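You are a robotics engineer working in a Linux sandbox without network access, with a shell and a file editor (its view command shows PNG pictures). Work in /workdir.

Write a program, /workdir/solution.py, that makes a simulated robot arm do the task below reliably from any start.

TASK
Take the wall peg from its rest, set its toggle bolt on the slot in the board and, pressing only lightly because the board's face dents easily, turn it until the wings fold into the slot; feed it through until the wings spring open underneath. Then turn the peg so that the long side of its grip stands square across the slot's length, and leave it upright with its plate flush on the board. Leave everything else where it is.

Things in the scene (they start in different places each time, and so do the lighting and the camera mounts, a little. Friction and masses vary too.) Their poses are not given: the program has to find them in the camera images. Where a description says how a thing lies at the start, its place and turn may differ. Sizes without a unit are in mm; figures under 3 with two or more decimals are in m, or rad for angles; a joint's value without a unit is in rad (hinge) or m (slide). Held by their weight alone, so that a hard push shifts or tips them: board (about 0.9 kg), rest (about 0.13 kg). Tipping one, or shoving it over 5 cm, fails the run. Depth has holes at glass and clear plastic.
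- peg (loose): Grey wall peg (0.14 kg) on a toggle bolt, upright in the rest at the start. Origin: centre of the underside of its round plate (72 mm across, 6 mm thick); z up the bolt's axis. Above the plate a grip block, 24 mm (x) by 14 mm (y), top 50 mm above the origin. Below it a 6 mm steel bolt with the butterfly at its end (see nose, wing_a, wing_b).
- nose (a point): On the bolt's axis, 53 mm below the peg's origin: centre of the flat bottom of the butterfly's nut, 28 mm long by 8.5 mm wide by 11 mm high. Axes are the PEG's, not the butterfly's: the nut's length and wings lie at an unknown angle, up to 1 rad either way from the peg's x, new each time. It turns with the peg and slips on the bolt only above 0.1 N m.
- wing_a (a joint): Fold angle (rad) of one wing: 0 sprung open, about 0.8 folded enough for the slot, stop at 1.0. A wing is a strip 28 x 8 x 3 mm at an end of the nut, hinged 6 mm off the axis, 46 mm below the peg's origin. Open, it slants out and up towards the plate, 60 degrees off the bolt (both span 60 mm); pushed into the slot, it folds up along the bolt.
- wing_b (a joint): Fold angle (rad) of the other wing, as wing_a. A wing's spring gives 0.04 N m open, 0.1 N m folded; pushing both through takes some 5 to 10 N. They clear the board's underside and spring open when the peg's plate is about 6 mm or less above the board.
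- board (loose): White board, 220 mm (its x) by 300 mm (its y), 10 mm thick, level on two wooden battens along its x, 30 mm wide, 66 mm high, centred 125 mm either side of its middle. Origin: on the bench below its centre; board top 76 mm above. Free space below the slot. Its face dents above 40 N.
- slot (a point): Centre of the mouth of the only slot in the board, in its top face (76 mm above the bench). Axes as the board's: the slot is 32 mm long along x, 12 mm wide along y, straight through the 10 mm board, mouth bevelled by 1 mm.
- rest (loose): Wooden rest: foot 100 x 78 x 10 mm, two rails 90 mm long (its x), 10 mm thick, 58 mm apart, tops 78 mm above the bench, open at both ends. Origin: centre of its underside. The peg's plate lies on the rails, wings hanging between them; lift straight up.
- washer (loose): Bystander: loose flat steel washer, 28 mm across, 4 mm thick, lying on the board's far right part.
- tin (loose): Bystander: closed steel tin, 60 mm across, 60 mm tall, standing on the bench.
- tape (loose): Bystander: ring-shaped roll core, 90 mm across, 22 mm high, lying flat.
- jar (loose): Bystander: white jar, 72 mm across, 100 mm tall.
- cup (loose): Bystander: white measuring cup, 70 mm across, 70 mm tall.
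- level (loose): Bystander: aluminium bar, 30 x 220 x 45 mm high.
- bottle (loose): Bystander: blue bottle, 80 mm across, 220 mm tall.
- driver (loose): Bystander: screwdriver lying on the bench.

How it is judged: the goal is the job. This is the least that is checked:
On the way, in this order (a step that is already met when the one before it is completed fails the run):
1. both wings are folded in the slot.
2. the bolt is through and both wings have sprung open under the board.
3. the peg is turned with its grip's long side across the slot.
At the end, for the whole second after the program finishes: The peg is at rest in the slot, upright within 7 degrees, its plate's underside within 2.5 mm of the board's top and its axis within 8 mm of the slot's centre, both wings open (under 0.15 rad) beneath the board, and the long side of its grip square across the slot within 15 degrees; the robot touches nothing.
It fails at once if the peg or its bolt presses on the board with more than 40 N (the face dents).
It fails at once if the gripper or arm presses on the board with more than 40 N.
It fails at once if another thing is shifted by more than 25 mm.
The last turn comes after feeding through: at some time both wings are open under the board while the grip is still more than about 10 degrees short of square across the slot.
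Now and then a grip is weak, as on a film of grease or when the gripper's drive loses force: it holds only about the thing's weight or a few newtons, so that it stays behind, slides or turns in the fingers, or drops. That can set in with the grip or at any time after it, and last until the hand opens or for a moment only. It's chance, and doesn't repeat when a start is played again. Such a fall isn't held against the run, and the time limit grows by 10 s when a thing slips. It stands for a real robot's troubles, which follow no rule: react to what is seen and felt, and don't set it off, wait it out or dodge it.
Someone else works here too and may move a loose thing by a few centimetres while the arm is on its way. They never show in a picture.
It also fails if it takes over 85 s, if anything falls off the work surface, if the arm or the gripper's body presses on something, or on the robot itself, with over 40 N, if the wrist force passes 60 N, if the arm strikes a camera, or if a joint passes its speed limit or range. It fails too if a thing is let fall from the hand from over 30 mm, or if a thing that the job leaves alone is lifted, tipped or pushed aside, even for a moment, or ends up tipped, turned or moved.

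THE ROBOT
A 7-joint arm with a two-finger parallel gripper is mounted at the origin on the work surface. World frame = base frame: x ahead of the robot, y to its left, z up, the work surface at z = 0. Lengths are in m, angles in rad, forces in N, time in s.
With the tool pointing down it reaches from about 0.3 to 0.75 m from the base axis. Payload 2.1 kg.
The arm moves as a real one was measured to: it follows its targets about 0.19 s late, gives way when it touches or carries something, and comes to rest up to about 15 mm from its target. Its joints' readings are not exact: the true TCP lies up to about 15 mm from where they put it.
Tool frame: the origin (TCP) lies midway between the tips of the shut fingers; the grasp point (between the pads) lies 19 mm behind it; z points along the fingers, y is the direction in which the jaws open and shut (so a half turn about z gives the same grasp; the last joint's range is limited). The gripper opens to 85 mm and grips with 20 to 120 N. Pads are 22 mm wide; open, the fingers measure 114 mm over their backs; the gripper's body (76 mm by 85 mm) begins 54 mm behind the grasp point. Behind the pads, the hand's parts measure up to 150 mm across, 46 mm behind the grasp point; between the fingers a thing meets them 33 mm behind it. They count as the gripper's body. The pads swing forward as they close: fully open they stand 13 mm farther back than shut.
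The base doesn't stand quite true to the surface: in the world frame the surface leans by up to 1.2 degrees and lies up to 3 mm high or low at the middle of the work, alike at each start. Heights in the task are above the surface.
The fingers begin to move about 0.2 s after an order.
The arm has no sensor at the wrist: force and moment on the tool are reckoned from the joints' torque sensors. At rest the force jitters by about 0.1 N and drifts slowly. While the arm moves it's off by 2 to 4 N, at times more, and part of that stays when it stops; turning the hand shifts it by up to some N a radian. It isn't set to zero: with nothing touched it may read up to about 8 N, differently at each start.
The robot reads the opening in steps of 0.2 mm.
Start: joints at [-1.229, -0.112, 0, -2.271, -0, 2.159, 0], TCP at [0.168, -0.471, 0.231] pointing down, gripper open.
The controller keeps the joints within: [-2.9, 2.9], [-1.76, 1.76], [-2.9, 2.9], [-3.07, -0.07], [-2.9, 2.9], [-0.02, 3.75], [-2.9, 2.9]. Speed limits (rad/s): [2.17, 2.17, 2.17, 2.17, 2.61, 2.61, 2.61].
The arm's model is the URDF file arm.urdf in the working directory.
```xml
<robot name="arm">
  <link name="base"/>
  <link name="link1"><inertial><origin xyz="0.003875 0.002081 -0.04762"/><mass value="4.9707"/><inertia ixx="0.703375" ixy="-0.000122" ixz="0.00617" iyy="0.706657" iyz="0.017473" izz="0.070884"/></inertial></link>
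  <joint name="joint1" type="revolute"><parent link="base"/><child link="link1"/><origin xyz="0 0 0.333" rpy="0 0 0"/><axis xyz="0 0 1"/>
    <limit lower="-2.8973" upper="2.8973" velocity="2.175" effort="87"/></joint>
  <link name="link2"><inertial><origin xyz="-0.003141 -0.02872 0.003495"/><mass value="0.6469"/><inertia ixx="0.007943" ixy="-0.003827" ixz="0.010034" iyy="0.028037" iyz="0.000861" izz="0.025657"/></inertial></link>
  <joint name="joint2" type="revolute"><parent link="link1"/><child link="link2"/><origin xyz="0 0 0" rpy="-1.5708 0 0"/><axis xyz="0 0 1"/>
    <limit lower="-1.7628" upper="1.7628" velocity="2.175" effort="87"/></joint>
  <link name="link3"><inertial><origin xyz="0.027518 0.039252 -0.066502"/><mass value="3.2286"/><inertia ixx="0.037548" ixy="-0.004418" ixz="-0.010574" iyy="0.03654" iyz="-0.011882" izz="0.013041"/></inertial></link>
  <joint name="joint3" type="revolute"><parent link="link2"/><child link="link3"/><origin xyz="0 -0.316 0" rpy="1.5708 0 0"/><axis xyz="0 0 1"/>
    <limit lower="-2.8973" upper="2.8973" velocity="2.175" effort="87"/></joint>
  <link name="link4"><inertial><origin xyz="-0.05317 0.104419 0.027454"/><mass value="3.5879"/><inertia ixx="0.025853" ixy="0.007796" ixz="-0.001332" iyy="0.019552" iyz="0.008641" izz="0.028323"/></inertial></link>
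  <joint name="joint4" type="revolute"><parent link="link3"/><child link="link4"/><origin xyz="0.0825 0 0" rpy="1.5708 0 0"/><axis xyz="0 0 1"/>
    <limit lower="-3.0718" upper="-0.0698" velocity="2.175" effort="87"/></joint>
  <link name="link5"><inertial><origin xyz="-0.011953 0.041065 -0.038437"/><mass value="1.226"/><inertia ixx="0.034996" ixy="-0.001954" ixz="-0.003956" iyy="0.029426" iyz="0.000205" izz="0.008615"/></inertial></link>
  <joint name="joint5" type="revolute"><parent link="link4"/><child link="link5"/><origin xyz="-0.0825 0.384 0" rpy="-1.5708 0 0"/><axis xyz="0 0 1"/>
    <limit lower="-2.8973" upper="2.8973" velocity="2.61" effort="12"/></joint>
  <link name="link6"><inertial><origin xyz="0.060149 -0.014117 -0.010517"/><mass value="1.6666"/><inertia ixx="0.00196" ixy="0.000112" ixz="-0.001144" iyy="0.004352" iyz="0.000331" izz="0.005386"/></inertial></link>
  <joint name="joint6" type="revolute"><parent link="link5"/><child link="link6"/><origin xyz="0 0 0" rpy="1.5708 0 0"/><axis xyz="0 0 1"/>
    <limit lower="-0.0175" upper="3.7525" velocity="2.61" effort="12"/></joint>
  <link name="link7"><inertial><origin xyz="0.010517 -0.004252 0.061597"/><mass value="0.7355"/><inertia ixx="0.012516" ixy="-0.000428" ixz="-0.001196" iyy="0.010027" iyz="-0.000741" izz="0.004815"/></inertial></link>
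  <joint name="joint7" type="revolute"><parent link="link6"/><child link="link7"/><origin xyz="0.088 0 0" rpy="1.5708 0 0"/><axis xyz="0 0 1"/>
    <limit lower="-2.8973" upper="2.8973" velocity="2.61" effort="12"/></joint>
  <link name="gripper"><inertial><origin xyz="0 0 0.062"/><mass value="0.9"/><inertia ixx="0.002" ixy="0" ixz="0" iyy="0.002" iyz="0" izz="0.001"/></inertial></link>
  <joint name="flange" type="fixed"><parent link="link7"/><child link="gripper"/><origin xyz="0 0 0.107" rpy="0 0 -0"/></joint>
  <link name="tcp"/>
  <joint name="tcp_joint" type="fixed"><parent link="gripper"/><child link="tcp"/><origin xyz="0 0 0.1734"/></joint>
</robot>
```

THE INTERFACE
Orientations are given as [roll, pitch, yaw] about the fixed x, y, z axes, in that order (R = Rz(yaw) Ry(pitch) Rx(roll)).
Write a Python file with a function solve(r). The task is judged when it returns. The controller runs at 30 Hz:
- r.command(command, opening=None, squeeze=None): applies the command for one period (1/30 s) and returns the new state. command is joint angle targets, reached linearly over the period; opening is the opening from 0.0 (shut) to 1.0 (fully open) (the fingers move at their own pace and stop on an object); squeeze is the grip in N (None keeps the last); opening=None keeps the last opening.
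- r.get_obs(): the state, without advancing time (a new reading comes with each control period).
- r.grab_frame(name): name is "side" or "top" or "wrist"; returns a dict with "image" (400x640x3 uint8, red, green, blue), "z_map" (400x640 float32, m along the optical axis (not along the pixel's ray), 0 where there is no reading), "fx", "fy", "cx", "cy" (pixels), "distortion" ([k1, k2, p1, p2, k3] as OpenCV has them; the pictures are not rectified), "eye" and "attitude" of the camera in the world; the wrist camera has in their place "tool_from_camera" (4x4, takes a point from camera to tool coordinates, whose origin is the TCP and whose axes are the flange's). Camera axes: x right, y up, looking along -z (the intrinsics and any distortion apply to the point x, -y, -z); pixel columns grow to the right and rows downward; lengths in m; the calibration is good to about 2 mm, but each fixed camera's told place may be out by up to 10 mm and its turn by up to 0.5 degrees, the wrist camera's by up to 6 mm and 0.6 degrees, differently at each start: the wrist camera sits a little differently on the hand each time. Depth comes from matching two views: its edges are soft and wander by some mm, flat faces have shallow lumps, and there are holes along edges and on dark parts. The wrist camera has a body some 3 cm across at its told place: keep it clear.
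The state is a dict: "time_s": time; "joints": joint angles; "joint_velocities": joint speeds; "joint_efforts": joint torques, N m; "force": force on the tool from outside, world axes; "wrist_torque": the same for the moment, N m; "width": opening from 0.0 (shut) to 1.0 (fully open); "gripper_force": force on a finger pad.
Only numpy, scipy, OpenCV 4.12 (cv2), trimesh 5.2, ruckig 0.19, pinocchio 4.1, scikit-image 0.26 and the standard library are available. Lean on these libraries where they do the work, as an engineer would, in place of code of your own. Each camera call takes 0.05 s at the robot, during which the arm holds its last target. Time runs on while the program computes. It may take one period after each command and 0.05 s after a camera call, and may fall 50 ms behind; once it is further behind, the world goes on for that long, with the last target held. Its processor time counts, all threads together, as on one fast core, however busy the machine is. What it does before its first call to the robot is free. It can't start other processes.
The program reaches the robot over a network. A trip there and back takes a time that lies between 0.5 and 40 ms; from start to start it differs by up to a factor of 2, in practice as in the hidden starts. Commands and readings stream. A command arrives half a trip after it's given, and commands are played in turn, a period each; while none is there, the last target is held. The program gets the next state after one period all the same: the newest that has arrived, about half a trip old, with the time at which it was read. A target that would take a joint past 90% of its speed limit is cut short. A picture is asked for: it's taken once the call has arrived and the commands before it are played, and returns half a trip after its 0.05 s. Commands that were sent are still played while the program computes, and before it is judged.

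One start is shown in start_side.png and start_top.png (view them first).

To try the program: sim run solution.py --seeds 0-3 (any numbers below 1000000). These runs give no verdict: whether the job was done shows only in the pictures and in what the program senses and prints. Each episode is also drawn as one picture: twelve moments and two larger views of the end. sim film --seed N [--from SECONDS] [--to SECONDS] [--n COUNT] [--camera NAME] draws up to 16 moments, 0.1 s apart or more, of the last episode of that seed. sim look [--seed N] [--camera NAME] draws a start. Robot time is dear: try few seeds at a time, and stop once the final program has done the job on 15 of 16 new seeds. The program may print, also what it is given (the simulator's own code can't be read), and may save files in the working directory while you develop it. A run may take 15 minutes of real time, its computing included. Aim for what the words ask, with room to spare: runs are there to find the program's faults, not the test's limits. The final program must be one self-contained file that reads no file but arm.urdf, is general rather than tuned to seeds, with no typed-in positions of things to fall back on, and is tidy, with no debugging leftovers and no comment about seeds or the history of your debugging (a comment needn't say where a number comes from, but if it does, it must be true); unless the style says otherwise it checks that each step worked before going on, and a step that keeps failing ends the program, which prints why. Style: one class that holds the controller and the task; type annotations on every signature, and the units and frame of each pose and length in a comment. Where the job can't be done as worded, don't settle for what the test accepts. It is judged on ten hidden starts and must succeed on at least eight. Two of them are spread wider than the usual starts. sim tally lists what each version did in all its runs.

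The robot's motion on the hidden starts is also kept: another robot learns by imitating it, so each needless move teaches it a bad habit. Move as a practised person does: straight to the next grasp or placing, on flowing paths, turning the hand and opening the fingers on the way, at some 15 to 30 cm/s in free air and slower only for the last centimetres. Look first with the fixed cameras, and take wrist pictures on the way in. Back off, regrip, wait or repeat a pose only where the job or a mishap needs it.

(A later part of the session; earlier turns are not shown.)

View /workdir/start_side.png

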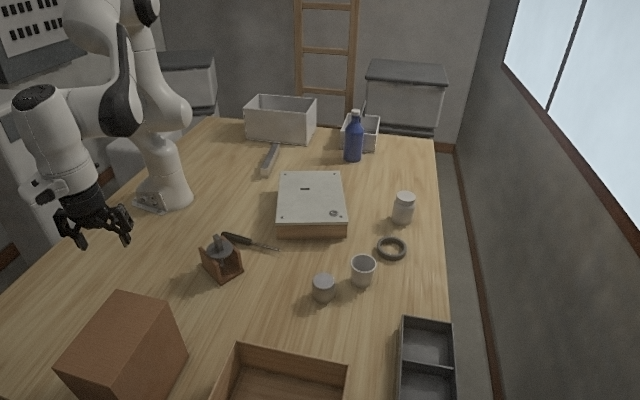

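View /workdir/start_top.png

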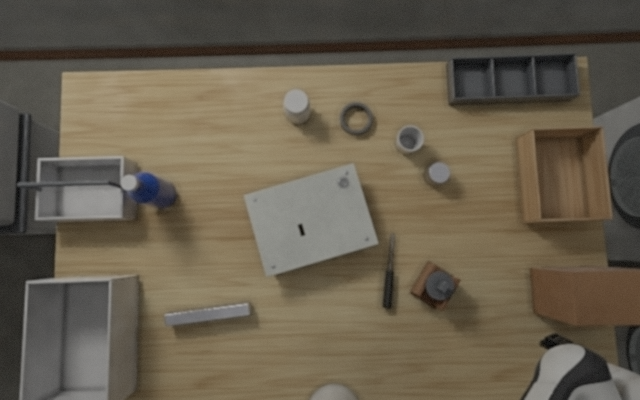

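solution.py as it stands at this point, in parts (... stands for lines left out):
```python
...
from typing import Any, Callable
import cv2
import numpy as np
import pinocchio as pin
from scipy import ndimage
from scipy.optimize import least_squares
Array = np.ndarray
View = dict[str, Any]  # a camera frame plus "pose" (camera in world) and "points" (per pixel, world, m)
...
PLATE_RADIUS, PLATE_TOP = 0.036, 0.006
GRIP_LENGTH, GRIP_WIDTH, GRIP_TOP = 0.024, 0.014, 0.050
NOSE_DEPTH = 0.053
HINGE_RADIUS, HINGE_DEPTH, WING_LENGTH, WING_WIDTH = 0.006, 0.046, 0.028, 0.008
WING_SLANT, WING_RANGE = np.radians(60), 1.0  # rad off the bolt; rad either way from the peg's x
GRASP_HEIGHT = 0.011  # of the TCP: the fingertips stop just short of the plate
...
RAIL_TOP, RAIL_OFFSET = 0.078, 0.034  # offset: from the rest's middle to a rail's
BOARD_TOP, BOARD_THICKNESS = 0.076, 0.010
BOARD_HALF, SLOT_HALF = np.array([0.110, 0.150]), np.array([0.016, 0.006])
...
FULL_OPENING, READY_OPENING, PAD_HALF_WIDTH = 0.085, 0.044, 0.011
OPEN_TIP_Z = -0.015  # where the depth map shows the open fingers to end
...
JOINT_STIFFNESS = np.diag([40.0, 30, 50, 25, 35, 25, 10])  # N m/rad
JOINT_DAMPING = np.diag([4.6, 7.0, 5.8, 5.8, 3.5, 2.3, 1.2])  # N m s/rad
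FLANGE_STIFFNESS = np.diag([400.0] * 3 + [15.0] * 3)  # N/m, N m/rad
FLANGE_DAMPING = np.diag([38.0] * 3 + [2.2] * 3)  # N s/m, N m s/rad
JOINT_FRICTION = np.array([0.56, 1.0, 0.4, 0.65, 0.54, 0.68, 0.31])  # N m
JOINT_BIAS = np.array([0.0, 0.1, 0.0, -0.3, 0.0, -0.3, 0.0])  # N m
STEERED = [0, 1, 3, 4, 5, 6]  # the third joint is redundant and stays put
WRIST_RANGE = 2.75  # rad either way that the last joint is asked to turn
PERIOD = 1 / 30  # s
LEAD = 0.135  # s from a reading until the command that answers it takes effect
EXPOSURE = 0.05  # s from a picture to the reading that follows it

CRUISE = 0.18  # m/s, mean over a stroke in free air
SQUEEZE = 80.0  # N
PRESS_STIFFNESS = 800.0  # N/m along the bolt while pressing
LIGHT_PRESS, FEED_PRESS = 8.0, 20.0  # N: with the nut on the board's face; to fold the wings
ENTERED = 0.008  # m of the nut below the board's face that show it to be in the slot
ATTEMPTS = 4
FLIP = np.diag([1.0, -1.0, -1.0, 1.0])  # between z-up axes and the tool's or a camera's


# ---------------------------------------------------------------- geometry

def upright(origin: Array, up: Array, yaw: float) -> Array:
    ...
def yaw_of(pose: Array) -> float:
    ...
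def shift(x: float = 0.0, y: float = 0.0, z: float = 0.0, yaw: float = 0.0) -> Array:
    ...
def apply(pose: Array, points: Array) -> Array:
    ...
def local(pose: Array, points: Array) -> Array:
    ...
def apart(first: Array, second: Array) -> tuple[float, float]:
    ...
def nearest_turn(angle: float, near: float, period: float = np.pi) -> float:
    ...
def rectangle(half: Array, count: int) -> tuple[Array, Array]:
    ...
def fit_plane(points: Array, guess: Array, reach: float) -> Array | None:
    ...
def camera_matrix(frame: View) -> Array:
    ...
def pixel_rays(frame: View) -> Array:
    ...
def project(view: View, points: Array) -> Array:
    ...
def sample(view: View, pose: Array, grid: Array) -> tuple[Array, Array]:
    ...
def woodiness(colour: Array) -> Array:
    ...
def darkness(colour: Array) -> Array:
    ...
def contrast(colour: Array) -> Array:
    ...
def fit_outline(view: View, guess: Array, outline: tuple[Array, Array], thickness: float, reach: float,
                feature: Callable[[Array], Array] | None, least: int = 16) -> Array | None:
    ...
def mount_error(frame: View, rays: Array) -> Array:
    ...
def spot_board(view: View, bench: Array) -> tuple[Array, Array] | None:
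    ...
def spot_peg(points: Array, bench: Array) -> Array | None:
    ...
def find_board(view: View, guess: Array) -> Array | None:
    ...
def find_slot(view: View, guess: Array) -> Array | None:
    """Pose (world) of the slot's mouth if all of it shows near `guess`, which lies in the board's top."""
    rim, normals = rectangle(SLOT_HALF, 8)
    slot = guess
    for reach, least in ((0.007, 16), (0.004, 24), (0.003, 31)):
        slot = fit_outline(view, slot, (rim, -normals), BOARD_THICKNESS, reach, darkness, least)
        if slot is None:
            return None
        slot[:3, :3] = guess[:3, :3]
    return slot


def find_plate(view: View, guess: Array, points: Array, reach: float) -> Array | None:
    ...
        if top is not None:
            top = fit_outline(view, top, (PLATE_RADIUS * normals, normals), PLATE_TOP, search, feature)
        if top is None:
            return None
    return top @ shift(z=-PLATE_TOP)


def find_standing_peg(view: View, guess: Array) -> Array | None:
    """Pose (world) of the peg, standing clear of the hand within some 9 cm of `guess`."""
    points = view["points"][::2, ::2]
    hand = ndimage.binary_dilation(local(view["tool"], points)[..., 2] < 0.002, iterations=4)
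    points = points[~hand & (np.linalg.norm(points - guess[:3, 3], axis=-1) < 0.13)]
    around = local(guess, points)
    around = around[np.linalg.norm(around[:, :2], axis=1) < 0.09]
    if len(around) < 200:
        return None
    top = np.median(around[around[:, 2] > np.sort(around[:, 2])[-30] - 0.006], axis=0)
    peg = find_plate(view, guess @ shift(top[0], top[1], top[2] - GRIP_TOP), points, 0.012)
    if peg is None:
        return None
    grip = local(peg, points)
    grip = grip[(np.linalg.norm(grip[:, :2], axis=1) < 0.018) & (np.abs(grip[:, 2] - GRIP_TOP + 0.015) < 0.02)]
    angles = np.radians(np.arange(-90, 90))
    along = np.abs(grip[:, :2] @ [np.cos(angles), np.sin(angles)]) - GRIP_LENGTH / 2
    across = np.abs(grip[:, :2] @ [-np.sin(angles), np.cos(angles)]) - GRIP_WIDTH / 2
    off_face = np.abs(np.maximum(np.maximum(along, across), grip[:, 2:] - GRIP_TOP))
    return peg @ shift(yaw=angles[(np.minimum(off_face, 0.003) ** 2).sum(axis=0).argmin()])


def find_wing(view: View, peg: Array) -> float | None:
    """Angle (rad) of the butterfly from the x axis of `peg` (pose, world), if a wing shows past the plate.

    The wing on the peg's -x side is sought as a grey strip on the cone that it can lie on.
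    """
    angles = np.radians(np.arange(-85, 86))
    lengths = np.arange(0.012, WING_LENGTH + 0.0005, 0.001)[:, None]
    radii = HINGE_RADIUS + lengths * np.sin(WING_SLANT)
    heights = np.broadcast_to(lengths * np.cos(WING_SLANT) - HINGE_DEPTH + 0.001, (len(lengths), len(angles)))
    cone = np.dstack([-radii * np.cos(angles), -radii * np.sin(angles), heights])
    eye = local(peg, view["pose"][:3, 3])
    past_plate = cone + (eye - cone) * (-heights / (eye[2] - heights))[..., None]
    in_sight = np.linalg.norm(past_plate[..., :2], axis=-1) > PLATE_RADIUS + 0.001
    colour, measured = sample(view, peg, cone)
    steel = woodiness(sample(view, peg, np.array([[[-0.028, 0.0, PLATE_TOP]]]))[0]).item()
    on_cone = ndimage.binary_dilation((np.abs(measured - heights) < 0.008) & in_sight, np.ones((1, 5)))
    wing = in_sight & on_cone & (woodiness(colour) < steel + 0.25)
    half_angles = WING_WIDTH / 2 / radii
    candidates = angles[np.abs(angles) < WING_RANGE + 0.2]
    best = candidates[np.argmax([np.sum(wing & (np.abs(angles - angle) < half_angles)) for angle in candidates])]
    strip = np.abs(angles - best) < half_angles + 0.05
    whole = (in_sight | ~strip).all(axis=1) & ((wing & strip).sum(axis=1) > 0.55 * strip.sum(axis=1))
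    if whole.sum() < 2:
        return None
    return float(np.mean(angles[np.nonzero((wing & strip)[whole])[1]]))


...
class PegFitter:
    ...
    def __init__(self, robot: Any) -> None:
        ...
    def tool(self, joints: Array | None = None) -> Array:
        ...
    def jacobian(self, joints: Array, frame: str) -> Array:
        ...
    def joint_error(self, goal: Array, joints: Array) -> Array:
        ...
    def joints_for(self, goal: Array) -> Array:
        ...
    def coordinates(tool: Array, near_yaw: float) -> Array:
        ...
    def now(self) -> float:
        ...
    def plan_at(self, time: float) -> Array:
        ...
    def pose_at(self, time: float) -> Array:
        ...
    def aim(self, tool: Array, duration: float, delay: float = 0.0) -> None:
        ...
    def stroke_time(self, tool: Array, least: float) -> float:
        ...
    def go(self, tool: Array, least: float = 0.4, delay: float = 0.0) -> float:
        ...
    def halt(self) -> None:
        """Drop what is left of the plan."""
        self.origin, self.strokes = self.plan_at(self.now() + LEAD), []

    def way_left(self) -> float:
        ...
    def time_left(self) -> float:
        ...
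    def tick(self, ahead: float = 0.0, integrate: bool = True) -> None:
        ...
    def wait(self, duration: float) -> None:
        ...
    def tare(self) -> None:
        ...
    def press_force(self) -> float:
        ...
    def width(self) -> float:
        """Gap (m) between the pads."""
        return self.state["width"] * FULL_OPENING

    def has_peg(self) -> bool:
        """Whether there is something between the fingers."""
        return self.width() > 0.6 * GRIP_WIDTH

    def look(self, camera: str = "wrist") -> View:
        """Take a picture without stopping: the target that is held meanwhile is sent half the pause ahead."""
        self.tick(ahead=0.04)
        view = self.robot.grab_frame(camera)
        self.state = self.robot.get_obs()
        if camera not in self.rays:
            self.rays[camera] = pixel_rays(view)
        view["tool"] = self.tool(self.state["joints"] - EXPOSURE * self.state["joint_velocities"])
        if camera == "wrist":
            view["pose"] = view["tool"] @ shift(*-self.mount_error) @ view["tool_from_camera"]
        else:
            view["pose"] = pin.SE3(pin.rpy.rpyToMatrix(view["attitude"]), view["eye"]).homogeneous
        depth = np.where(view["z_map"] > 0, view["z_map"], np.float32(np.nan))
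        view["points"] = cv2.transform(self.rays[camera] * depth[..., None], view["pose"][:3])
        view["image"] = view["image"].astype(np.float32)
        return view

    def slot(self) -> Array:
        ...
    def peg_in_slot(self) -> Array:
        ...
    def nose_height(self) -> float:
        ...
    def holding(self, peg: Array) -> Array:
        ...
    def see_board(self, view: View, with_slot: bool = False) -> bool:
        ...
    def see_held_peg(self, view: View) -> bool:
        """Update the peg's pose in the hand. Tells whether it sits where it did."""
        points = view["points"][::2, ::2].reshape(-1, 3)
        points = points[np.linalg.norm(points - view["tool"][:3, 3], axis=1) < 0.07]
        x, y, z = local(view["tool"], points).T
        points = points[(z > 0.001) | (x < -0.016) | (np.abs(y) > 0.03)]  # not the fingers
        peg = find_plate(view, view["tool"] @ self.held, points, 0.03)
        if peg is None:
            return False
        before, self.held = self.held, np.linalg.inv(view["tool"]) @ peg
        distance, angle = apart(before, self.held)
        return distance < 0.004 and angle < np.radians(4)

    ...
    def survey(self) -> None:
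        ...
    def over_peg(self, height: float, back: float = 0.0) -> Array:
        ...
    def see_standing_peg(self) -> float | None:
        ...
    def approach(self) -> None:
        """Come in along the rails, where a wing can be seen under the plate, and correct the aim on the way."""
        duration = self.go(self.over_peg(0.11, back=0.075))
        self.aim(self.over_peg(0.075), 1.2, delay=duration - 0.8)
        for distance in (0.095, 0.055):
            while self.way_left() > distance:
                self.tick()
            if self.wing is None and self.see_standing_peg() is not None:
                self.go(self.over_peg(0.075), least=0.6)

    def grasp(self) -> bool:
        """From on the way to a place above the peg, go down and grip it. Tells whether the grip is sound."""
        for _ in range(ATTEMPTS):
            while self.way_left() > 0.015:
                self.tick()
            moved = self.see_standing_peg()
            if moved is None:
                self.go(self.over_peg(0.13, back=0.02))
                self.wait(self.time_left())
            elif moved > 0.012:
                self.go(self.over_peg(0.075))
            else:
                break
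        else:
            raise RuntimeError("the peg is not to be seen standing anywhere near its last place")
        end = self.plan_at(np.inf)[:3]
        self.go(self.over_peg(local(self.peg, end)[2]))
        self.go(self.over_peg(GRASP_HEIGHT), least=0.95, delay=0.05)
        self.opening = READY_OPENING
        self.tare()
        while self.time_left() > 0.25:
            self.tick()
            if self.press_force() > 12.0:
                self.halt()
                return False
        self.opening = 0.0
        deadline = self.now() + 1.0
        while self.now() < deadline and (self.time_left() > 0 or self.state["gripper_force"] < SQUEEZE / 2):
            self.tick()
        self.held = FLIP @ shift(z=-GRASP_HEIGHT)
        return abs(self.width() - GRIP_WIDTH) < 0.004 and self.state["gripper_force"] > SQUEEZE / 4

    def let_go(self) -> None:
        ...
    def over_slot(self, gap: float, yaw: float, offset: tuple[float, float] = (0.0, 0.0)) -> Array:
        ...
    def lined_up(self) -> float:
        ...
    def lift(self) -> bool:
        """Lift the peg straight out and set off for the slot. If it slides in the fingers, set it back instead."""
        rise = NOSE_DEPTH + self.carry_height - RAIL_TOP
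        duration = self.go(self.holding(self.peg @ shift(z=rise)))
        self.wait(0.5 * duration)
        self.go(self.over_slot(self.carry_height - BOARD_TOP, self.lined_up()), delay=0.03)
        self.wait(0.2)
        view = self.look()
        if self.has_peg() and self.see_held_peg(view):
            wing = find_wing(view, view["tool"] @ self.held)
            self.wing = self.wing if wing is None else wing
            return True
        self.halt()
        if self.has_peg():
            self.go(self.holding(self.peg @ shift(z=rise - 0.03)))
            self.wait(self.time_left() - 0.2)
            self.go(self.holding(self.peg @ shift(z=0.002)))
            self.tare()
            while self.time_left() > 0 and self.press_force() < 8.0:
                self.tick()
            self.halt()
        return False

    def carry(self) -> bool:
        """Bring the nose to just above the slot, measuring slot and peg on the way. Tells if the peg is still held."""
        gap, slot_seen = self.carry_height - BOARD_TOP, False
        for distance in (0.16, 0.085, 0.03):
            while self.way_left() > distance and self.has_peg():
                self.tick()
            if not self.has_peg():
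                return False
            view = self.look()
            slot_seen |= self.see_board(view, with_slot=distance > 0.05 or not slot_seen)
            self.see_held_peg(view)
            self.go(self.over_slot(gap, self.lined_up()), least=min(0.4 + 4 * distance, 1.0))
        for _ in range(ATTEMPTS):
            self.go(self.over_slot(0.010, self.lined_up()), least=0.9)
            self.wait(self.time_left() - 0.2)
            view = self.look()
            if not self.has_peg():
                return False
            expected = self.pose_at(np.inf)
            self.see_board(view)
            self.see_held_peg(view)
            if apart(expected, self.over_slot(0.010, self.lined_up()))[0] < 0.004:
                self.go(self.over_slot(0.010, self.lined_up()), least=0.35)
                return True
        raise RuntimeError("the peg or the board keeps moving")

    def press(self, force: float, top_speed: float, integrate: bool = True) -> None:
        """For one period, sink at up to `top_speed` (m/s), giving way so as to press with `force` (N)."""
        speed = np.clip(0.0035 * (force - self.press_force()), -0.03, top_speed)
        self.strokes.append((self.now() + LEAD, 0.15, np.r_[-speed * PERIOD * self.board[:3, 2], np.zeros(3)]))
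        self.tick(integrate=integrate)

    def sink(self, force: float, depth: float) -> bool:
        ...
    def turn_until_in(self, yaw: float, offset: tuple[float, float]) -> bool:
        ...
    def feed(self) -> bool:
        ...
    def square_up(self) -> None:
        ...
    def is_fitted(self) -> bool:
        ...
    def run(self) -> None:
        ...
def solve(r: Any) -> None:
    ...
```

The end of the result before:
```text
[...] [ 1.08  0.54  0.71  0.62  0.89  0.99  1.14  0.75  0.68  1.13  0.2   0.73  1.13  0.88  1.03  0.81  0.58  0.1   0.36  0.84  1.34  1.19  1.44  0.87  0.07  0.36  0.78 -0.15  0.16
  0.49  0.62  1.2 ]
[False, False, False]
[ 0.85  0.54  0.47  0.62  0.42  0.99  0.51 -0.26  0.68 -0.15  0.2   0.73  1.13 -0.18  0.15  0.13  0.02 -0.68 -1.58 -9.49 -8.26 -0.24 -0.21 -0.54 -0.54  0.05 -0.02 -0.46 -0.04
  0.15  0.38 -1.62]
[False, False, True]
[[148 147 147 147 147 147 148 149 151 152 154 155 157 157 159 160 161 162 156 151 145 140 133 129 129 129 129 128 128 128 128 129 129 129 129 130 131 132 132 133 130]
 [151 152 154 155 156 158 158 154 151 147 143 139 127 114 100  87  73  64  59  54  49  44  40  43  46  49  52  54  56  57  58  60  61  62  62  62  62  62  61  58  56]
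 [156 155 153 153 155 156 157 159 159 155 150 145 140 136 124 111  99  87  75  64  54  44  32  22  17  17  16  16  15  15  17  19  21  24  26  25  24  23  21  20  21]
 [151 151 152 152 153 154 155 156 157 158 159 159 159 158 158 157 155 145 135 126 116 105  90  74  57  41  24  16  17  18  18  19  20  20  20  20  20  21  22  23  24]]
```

```bash
cd /workdir; python - <<'E'
s=open('solution.py').read()
def rep(a,b):
    global s
    assert s.count(a)==1,a
    s=s.replace(a,b)
rep("(0.003, 31)","(0.003, 27)")
a=s.index("    if peg is None:\n        return None\n    grip = local(peg");b=s.index("def find_wing")
s=s[:a]+"    return None if peg is None else peg @ shift(yaw=grip_turn(view, peg, points))\n\n\n"+s[b:]
rep("def find_standing_peg",'''def grip_turn(view: View, peg: Array, points: Array) -> float:
    """Angle (rad) of the grip's long side from the x axis of `peg` (pose, world), roughly from the world
    `points` and then finely from the edges of the grip's top in the picture."""
    grip = local(peg, points)
    grip = grip[(np.linalg.norm(grip[:, :2], axis=1) < 0.018) & (np.abs(grip[:, 2] - GRIP_TOP + 0.015) < 0.02)]
    angles = np.radians(np.arange(-90, 90, 2))
    along = np.abs(grip[:, :2] @ [np.cos(angles), np.sin(angles)]) - GRIP_LENGTH / 2
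    across = np.abs(grip[:, :2] @ [-np.sin(angles), np.cos(angles)]) - GRIP_WIDTH / 2
    off_face = np.abs(np.maximum(np.maximum(along, across), grip[:, 2:] - GRIP_TOP))
    angles = angles[(np.minimum(off_face, 0.003) ** 2).sum(axis=0).argmin()] + np.radians(np.arange(-16, 17))
    rim, normals = rectangle(np.array([GRIP_LENGTH, GRIP_WIDTH]) / 2, 7)
    steps = np.linspace(-0.0018, 0.0018, 13)
    crossings = np.dstack([rim[:, None] + steps[:, None] * normals[:, None], np.zeros((len(rim), len(steps)))])
    colour, _ = sample(view, peg, np.vstack([apply(shift(z=GRIP_TOP, yaw=angle), crossings) for angle in angles]))
    sides = colour.reshape(len(angles), 4, -1, len(steps), 3).mean(axis=2)
    edges = np.linalg.norm(sides[:, :, 3:] - sides[:, :, :-3], axis=-1)
    sharpness = (edges[:, :2] + edges[:, 2:, ::-1]).max(axis=2) @ [GRIP_WIDTH, GRIP_LENGTH]
    return float(angles[ndimage.gaussian_filter1d(sharpness, 1.5).argmax()])


def find_standing_peg''')
rep('''        """Drop what is left of the plan."""
        self.origin, self.strokes = self.plan_at(self.now() + LEAD), []
''','''        """Brake: replace the plan with the second half of a short stroke that has its present speed."""
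        time, duration = self.now() + LEAD, 0.35
        here = self.plan_at(time)
        change = (here - self.plan_at(time - PERIOD)) / PERIOD * duration / 1.875
        self.origin, self.strokes = here - change / 2, [(time - duration / 2, duration, change)]
''')
rep('''    def look(self''','''    def grip_is_firm(self) -> bool:
        """Whether the pads press with something like the force asked for."""
        return self.state["gripper_force"] > SQUEEZE / 3

    def look(self''')
rep("while self.way_left() > 0.015:","while self.way_left() > 0.035:")
rep("for distance in (0.095, 0.055):","for distance in (0.1, 0.065):")
rep("least=0.95, delay=0.05)","least=0.95)")
rep("self.time_left() > 0 or self.state[\"gripper_force\"] < SQUEEZE / 2)","self.time_left() > 0 or not self.grip_is_firm())")
rep('and self.state["gripper_force"] > SQUEEZE / 4','and self.grip_is_firm()')
a=s.index("        duration = self.go(self.holding(self.peg @ shift(z=rise)))");b=s.index("    def press(self")
s=s[:a]+'''        duration = self.go(self.holding(self.peg @ shift(z=rise)))
        self.go(self.over_slot(self.carry_height - BOARD_TOP, self.lined_up()), delay=0.4 * duration)
        end = self.now() + 0.65 * duration
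        while self.now() < end and self.grip_is_firm():
            self.tick()
        if self.grip_is_firm():
            view = self.look()
            if self.see_held_peg(view) and self.grip_is_firm():
                wing = find_wing(view, view["tool"] @ self.held)
                self.wing = self.wing if wing is None else wing
                return True
        self.set_back()
        return False

    def set_back(self) -> None:
        """Lower a slipping peg to where it stood, so long as it is still between the fingers."""
        self.halt()
        height = local(self.peg, (self.pose_at(np.inf) @ self.held)[:3, 3])[2]
        self.go(self.holding(self.peg @ shift(z=height)), least=0.3)
        self.go(self.holding(self.peg), least=0.6, delay=0.1)
        while self.time_left() > 0 and self.has_peg() and self.press_force() < 12.0:
            self.tick()
        self.halt()

    def carry(self) -> bool:
        """Bring the nose to just above the slot, measuring slot and peg on the way. Tells if the peg is still held."""
        for distance, gap in ((0.17, self.carry_height - BOARD_TOP), (0.095, HOVER)):
            while self.way_left() > distance and self.has_peg():
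                self.tick()
            if not self.has_peg():
                return False
            view = self.look()
            self.see_board(view, with_slot=True)
            self.see_held_peg(view)
            self.go(self.over_slot(gap, self.lined_up()), least=1.0)
        for _ in range(ATTEMPTS):
            self.wait(self.time_left() - 0.3)
            view = self.look()
            if not self.has_peg():
                return False
            expected = self.pose_at(np.inf)
            self.see_board(view)
            self.see_held_peg(view)
            goal = self.over_slot(HOVER, self.lined_up())
            if apart(expected, goal)[0] < 0.005:
                self.go(goal, least=0.35)
                return True
            self.go(goal, least=0.7)
        raise RuntimeError("the peg or the board keeps moving")

'''+s[b:]
rep("ATTEMPTS = 4","HOVER = 0.012  # m of the nose above the board's face for the last picture before touching\nATTEMPTS = 4")
open('solution.py','w').write(s)
E
sim run dev/dbg.py --seeds 1-4
```

```text
seed 1: ran (14.13 s, 0.19 s of it while the program computed)
  peaks (forces smoothed over 0.04 s; joint_speed as a share of its limit): {'wrist_N': 13.48, 'joint_speed': 0.72}
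  printed:
    0.00-0.44 survey None (array([ 536.2, -233.6,   75.6,   -0.3,   -0.8,  -17. ]), array([414.2, 306.1,  80.1,  -0.3,  -0.8,  17.9]), array([ 1.6,  4.2, -2.9]), np.float64(0.116))
    2.24-2.37 see_standing_peg 0.031 (array([ 551.8, -258.5,   85.5,   -1.5,    0.9,  -20. ]), -11)
    2.77-2.89 see_standing_peg 0.002 (array([ 552.6, -259.4,   84. ,   -1.6,    0.9,  -19. ]), -11)
    2.57-4.22 grasp True (13.0, 79, -11)
    4.95-4.95 see_held_peg True [ -1.5  -0.2 -11.4  -0.3   0.1  -0. ]
    4.22-4.95 lift True -11
    6.85-6.85 see_board True (array([433.7, 292.9,  83.2,  -2. ,  -0.4,  18. ]), array([-20. ,  30.7]))
    6.85-6.85 see_held_peg True [ -1.7  -0.1 -11.4  -0.2   0.2  -0. ]
    7.05-7.05 see_board True (array([434.4, 292.7,  83.7,  -2.1,  -0.5,  18. ]), array([-20.4,  29.9]))
    7.05-7.05 see_held_peg True [ -1.6  -0.1 -11.4  -0.3  -0.    0. ]
    8.04-8.04 see_board True (array([434.4, 293.2,  83.5,  -2.1,  -0.8,  17.9]), array([-20.4,  29.9]))
    8.04-8.04 see_held_peg True [ -1.6  -0.1 -11.5  -0.3   0.1  -0. ]
    4.95-8.04 carry True (array([ 0.2,  2.3, 66. ,  0.1,  0.1, 11.4]), 0.7)
    8.04-9.01 sink True (array([ 0. , -0.4, 45. , -0. ,  0.1, 11.4]), 0.0)
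    9.01-10.07 sink True (array([-1.4, -0.8, -0.7,  0.2,  0.1, 11.4]), 7.4)
    10.20-10.20 see_board True (array([432.5, 293.1,  82.9,  -2.1,  -0.8,  17.9]), array([-20.4,  29.9]))
    10.20-10.20 see_held_peg True [ -1.7  -0.5 -11.4  -0.4   0.1  -0. ]
    8.04-10.20 feed True (array([ 2.8, -1. ,  0.1, -0.4, -0. , 11.3]), 8.3)
    12.63-12.76 see_standing_peg 0.0025 (array([434.7, 292.7,  83.9,  -1.9,  -0.9, 107.9]), -11)
    12.63-12.76 is_fitted True [ 2.1 -1.   1.   0.1 -0.2 90. ]
    The peg is fitted.
    saved /workdir/dev/r_97485.pkl
seed 2: ran (13.15 s, 0.17 s of it while the program computed)
  peaks (forces smoothed over 0.04 s; joint_speed as a share of its limit): {'wrist_N': 16.27, 'joint_speed': 0.72}
  printed:
    0.00-0.38 survey None (array([ 634. , -187.9,   93.5,   -0.6,   -0.4,  -20. ]), array([450.8,  84.2,  91.4,  -0.6,  -0.4, -16.7]), array([ 4.3, -0.5, -1.3]), np.float64(0.116))
    2.67-2.79 see_standing_peg None (array([ 634. , -187.9,   93.5,   -0.6,   -0.4,  -20. ]), None)
    2.92-3.04 see_standing_peg 0.0178 (array([ 636.4, -203.4,   85.2,   -1.7,    0.4,  -19. ]), 20)
    3.21-3.32 see_standing_peg 0.0013 (array([ 635.2, -203.8,   84.8,   -1.7,    0.5,  -21. ]), 20)
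    3.04-4.65 grasp True (13.0, 78, 20)
    5.36-5.36 see_held_peg True [ -1.5   0.1 -12.1  -0.5  -0.3  -0. ]
    4.65-5.36 lift True 21
    6.21-6.21 see_board True (array([451.8,  78.3,  79.1,  -2. ,  -0. , -16.9]), array([-19.5,  30.2]))
    6.21-6.21 see_held_peg True [ -1.3   0.1 -12.1  -0.4  -0.2  -0. ]
    6.42-6.42 see_board True (array([452.3,  79.4,  80.6,  -2. ,  -0.2, -16.9]), array([-20. ,  30.3]))
    6.42-6.42 see_held_peg True [ -1.4   0.2 -12.1  -0.5  -0.3  -0. ]
    7.40-7.40 see_board True (array([453.7,  79.2,  81.3,  -2.1,  -0.5, -16.8]), array([-20. ,  30.3]))
    7.40-7.40 see_held_peg True [ -1.4   0.3 -12.1  -0.2  -0.3   0. ]
    5.36-7.40 carry True (array([ -1. ,   0.8,  64.5,   0.3,   0.3, -20.6]), -0.3)
    7.40-8.30 sink True (array([  0.5,  -0.8,  44.6,  -0. ,   0.1, -20.7]), -0.3)
    8.30-9.30 sink True (array([ -1.5,  -1.6,   0.2,   0.2,   0.1, -20.7]), -1.6)
    9.41-9.41 see_board True (array([452.7,  79.6,  81.2,  -2.1,  -0.5, -16.7]), array([-20. ,  30.3]))
    9.41-9.41 see_held_peg True [ -1.7  -0.1 -12.1  -0.2  -0.3   0. ]
    7.40-9.41 feed True (array([  1.8,  -0.7,   0.2,  -0.3,  -0.1, -20.8]), -0.6)
    11.68-11.79 see_standing_peg 0.0031 (array([ 454.3,   77.2,   82. ,   -2.2,   -0.1, -106.8]), 21)
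    11.68-11.79 is_fitted True [  2.3  -1.9   0.8  -0.2   0.4 -90. ]
    The peg is fitted.
    saved /workdir/dev/r_61093.pkl
seed 3: ran (12.97 s, 0.14 s of it while the program computed)
  peaks (forces smoothed over 0.04 s; joint_speed as a share of its limit): {'wrist_N': 14.25, 'joint_speed': 0.72}
  printed:
    0.00-0.37 survey None (array([ 570. , -227.9,   85.3,   -0.4,   -0. ,  -23. ]), array([503.1, 120.5,  83.1,  -0.4,  -0. ,   3.6]), array([-0.5, -0. , -3. ]), np.float64(0.117))
    2.33-2.45 see_standing_peg 0.0112 (array([ 580.3, -232.3,   84.7,   -1.6,    1. ,  -27. ]), 18)
    2.82-2.93 see_standing_peg 0.0017 (array([ 579.8, -233.5,   83.6,   -1.6,    1. ,  -25. ]), 18)
    2.58-4.27 grasp True (13.0, 78, 18)
    4.98-4.98 see_held_peg True [ -2.8  -0.1 -11.5  -0.3   0.1   0. ]
    4.27-4.98 lift True 16
    5.93-5.93 see_board True (array([511.7, 120.3,  80.2,  -1.9,   0.5,   3.2]), array([-20.2,  30. ]))
    5.93-5.93 see_held_peg True [ -2.9  -0.1 -11.5  -0.4   0.2  -0. ]
    6.15-6.15 see_board True (array([512.8, 121.5,  81.6,  -2. ,   0.3,   3.1]), array([-20.1,  30.3]))
    6.15-6.15 see_held_peg True [ -2.9  -0.1 -11.5  -0.3   0.1   0. ]
    7.13-7.13 see_board True (array([513.6, 121.4,  82.3,  -2.1,   0. ,   3. ]), array([-20.1,  30.3]))
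    7.13-7.13 see_held_peg True [ -2.9  -0.1 -11.5  -0.3   0.    0. ]
    4.98-7.13 carry True (array([ -0.7,   0.1,  65.2,   0.1,   0.1, -15.8]), -0.1)
    7.13-8.07 sink True (array([ -0.1,   0.6,  44.1,   0. ,   0. , -15.8]), -0.2)
    8.07-9.03 sink True (array([ -0.6,   0.3,   0.4,   0.1,  -0.1, -15.9]), -0.9)
    9.14-9.14 see_board True (array([511.8, 122.2,  82.5,  -2.1,   0. ,   3.1]), array([-20.1,  30.3]))
    9.14-9.14 see_held_peg False [ -2.9  -0.1 -11.5  -0.3   0.    0. ]
    7.13-9.14 feed True (array([  2.9,  -0.2,   0.1,  -0.3,  -0.1, -16. ]), -0.6)
    11.47-11.58 see_standing_peg 0.0018 (array([512.2, 120.5,  83. ,  -1.7,  -0. , -87.9]), 16)
    11.47-11.58 is_fitted True [  0.3  -1.7   0.5   0.4  -0.1 -91. ]
    The peg is fitted.
    saved /workdir/dev/r_70181.pkl
seed 4: ran (12.8 s, 0.09 s of it while the program computed)
  peaks (forces smoothed over 0.04 s; joint_speed as a share of its limit): {'wrist_N': 16.14, 'joint_speed': 0.58}
  printed:
    0.00-0.31 survey None (array([ 635. , -194.5,   68.4,   -0.2,   -0.3,  -23. ]), array([550.4, 145.8,  68.1,  -0.2,  -0.3, -17.8]), array([-1.3,  0.1,  1.8]), np.float64(0.117))
    2.64-2.76 see_standing_peg 0.0236 (array([ 648.7, -203.6,   85.4,   -1.7,    0.8,  -17. ]), 49)
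    3.16-3.27 see_standing_peg 0.0016 (array([ 649.4, -204.4,   84.2,   -1.8,    0.9,  -17. ]), 49)
    2.96-4.61 grasp True (13.0, 78, 49)
    5.33-5.33 see_held_peg True [ -1.3  -0.1 -12.3  -0.2   0.1   0. ]
    4.61-5.33 lift True 49
    6.27-6.27 see_board True (array([564.3, 132.2,  80. ,  -1.9,   0.4, -16.5]), array([-19.9,  29.8]))
    6.27-6.27 see_held_peg True [ -1.7  -0.1 -12.3  -0.1  -0.    0. ]
    6.45-6.45 see_board True (array([564.8, 136.7,  81.1,  -2. ,   0.3, -16.8]), array([-20. ,  29.8]))
    6.45-6.45 see_held_peg True [ -1.6  -0.1 -12.3  -0.5   0.    0. ]
    7.43-7.43 see_board True (array([565.6, 138.4,  82. ,  -2. ,   0.1, -16.8]), array([-20. ,  29.8]))
    7.43-7.43 see_held_peg True [ -1.7  -0.1 -12.3  -0.1   0.1  -0. ]
    5.33-7.43 carry True (array([ -0.3,  -1.8,  64.4,   0.3,  -0. , -48.5]), -0.6)
    7.43-8.30 sink True (array([ -0.4,   0.7,  44.1,   0. ,  -0.1, -48.5]), -1.0)
    8.30-9.23 sink True (array([ -2.4,  -0.8,  -0.3,   0.3,   0.2, -48.5]), 36.3)
    9.35-9.35 see_board True (array([564.2, 139. ,  81.9,  -2. ,   0.1, -16.7]), array([-20. ,  29.8]))
    9.35-9.35 see_held_peg True [ -2.1  -0.  -12.3  -0.5   0.    0. ]
    7.43-9.35 feed True (array([  1.6,   0.9,   0.5,  -0.5,   0.1, -48.7]), 37.2)
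    11.32-11.43 see_standing_peg 0.0031 (array([ 565.8,  136.5,   82.8,   -1.9,    0. , -107.7]), 49)
    11.32-11.43 is_fitted True [  2.3  -2.    0.8   0.1  -0.  -91. ]
    The peg is fitted.
    saved /workdir/dev/r_02436.pkl
seed 1 drawn, picture: /workdir/pics/film_14_1.png
seed 2 drawn, picture: /workdir/pics/film_14_2.png
seed 3 drawn, picture: /workdir/pics/film_14_3.png
seed 4 drawn, picture: /workdir/pics/film_14_4.png
4 run
```

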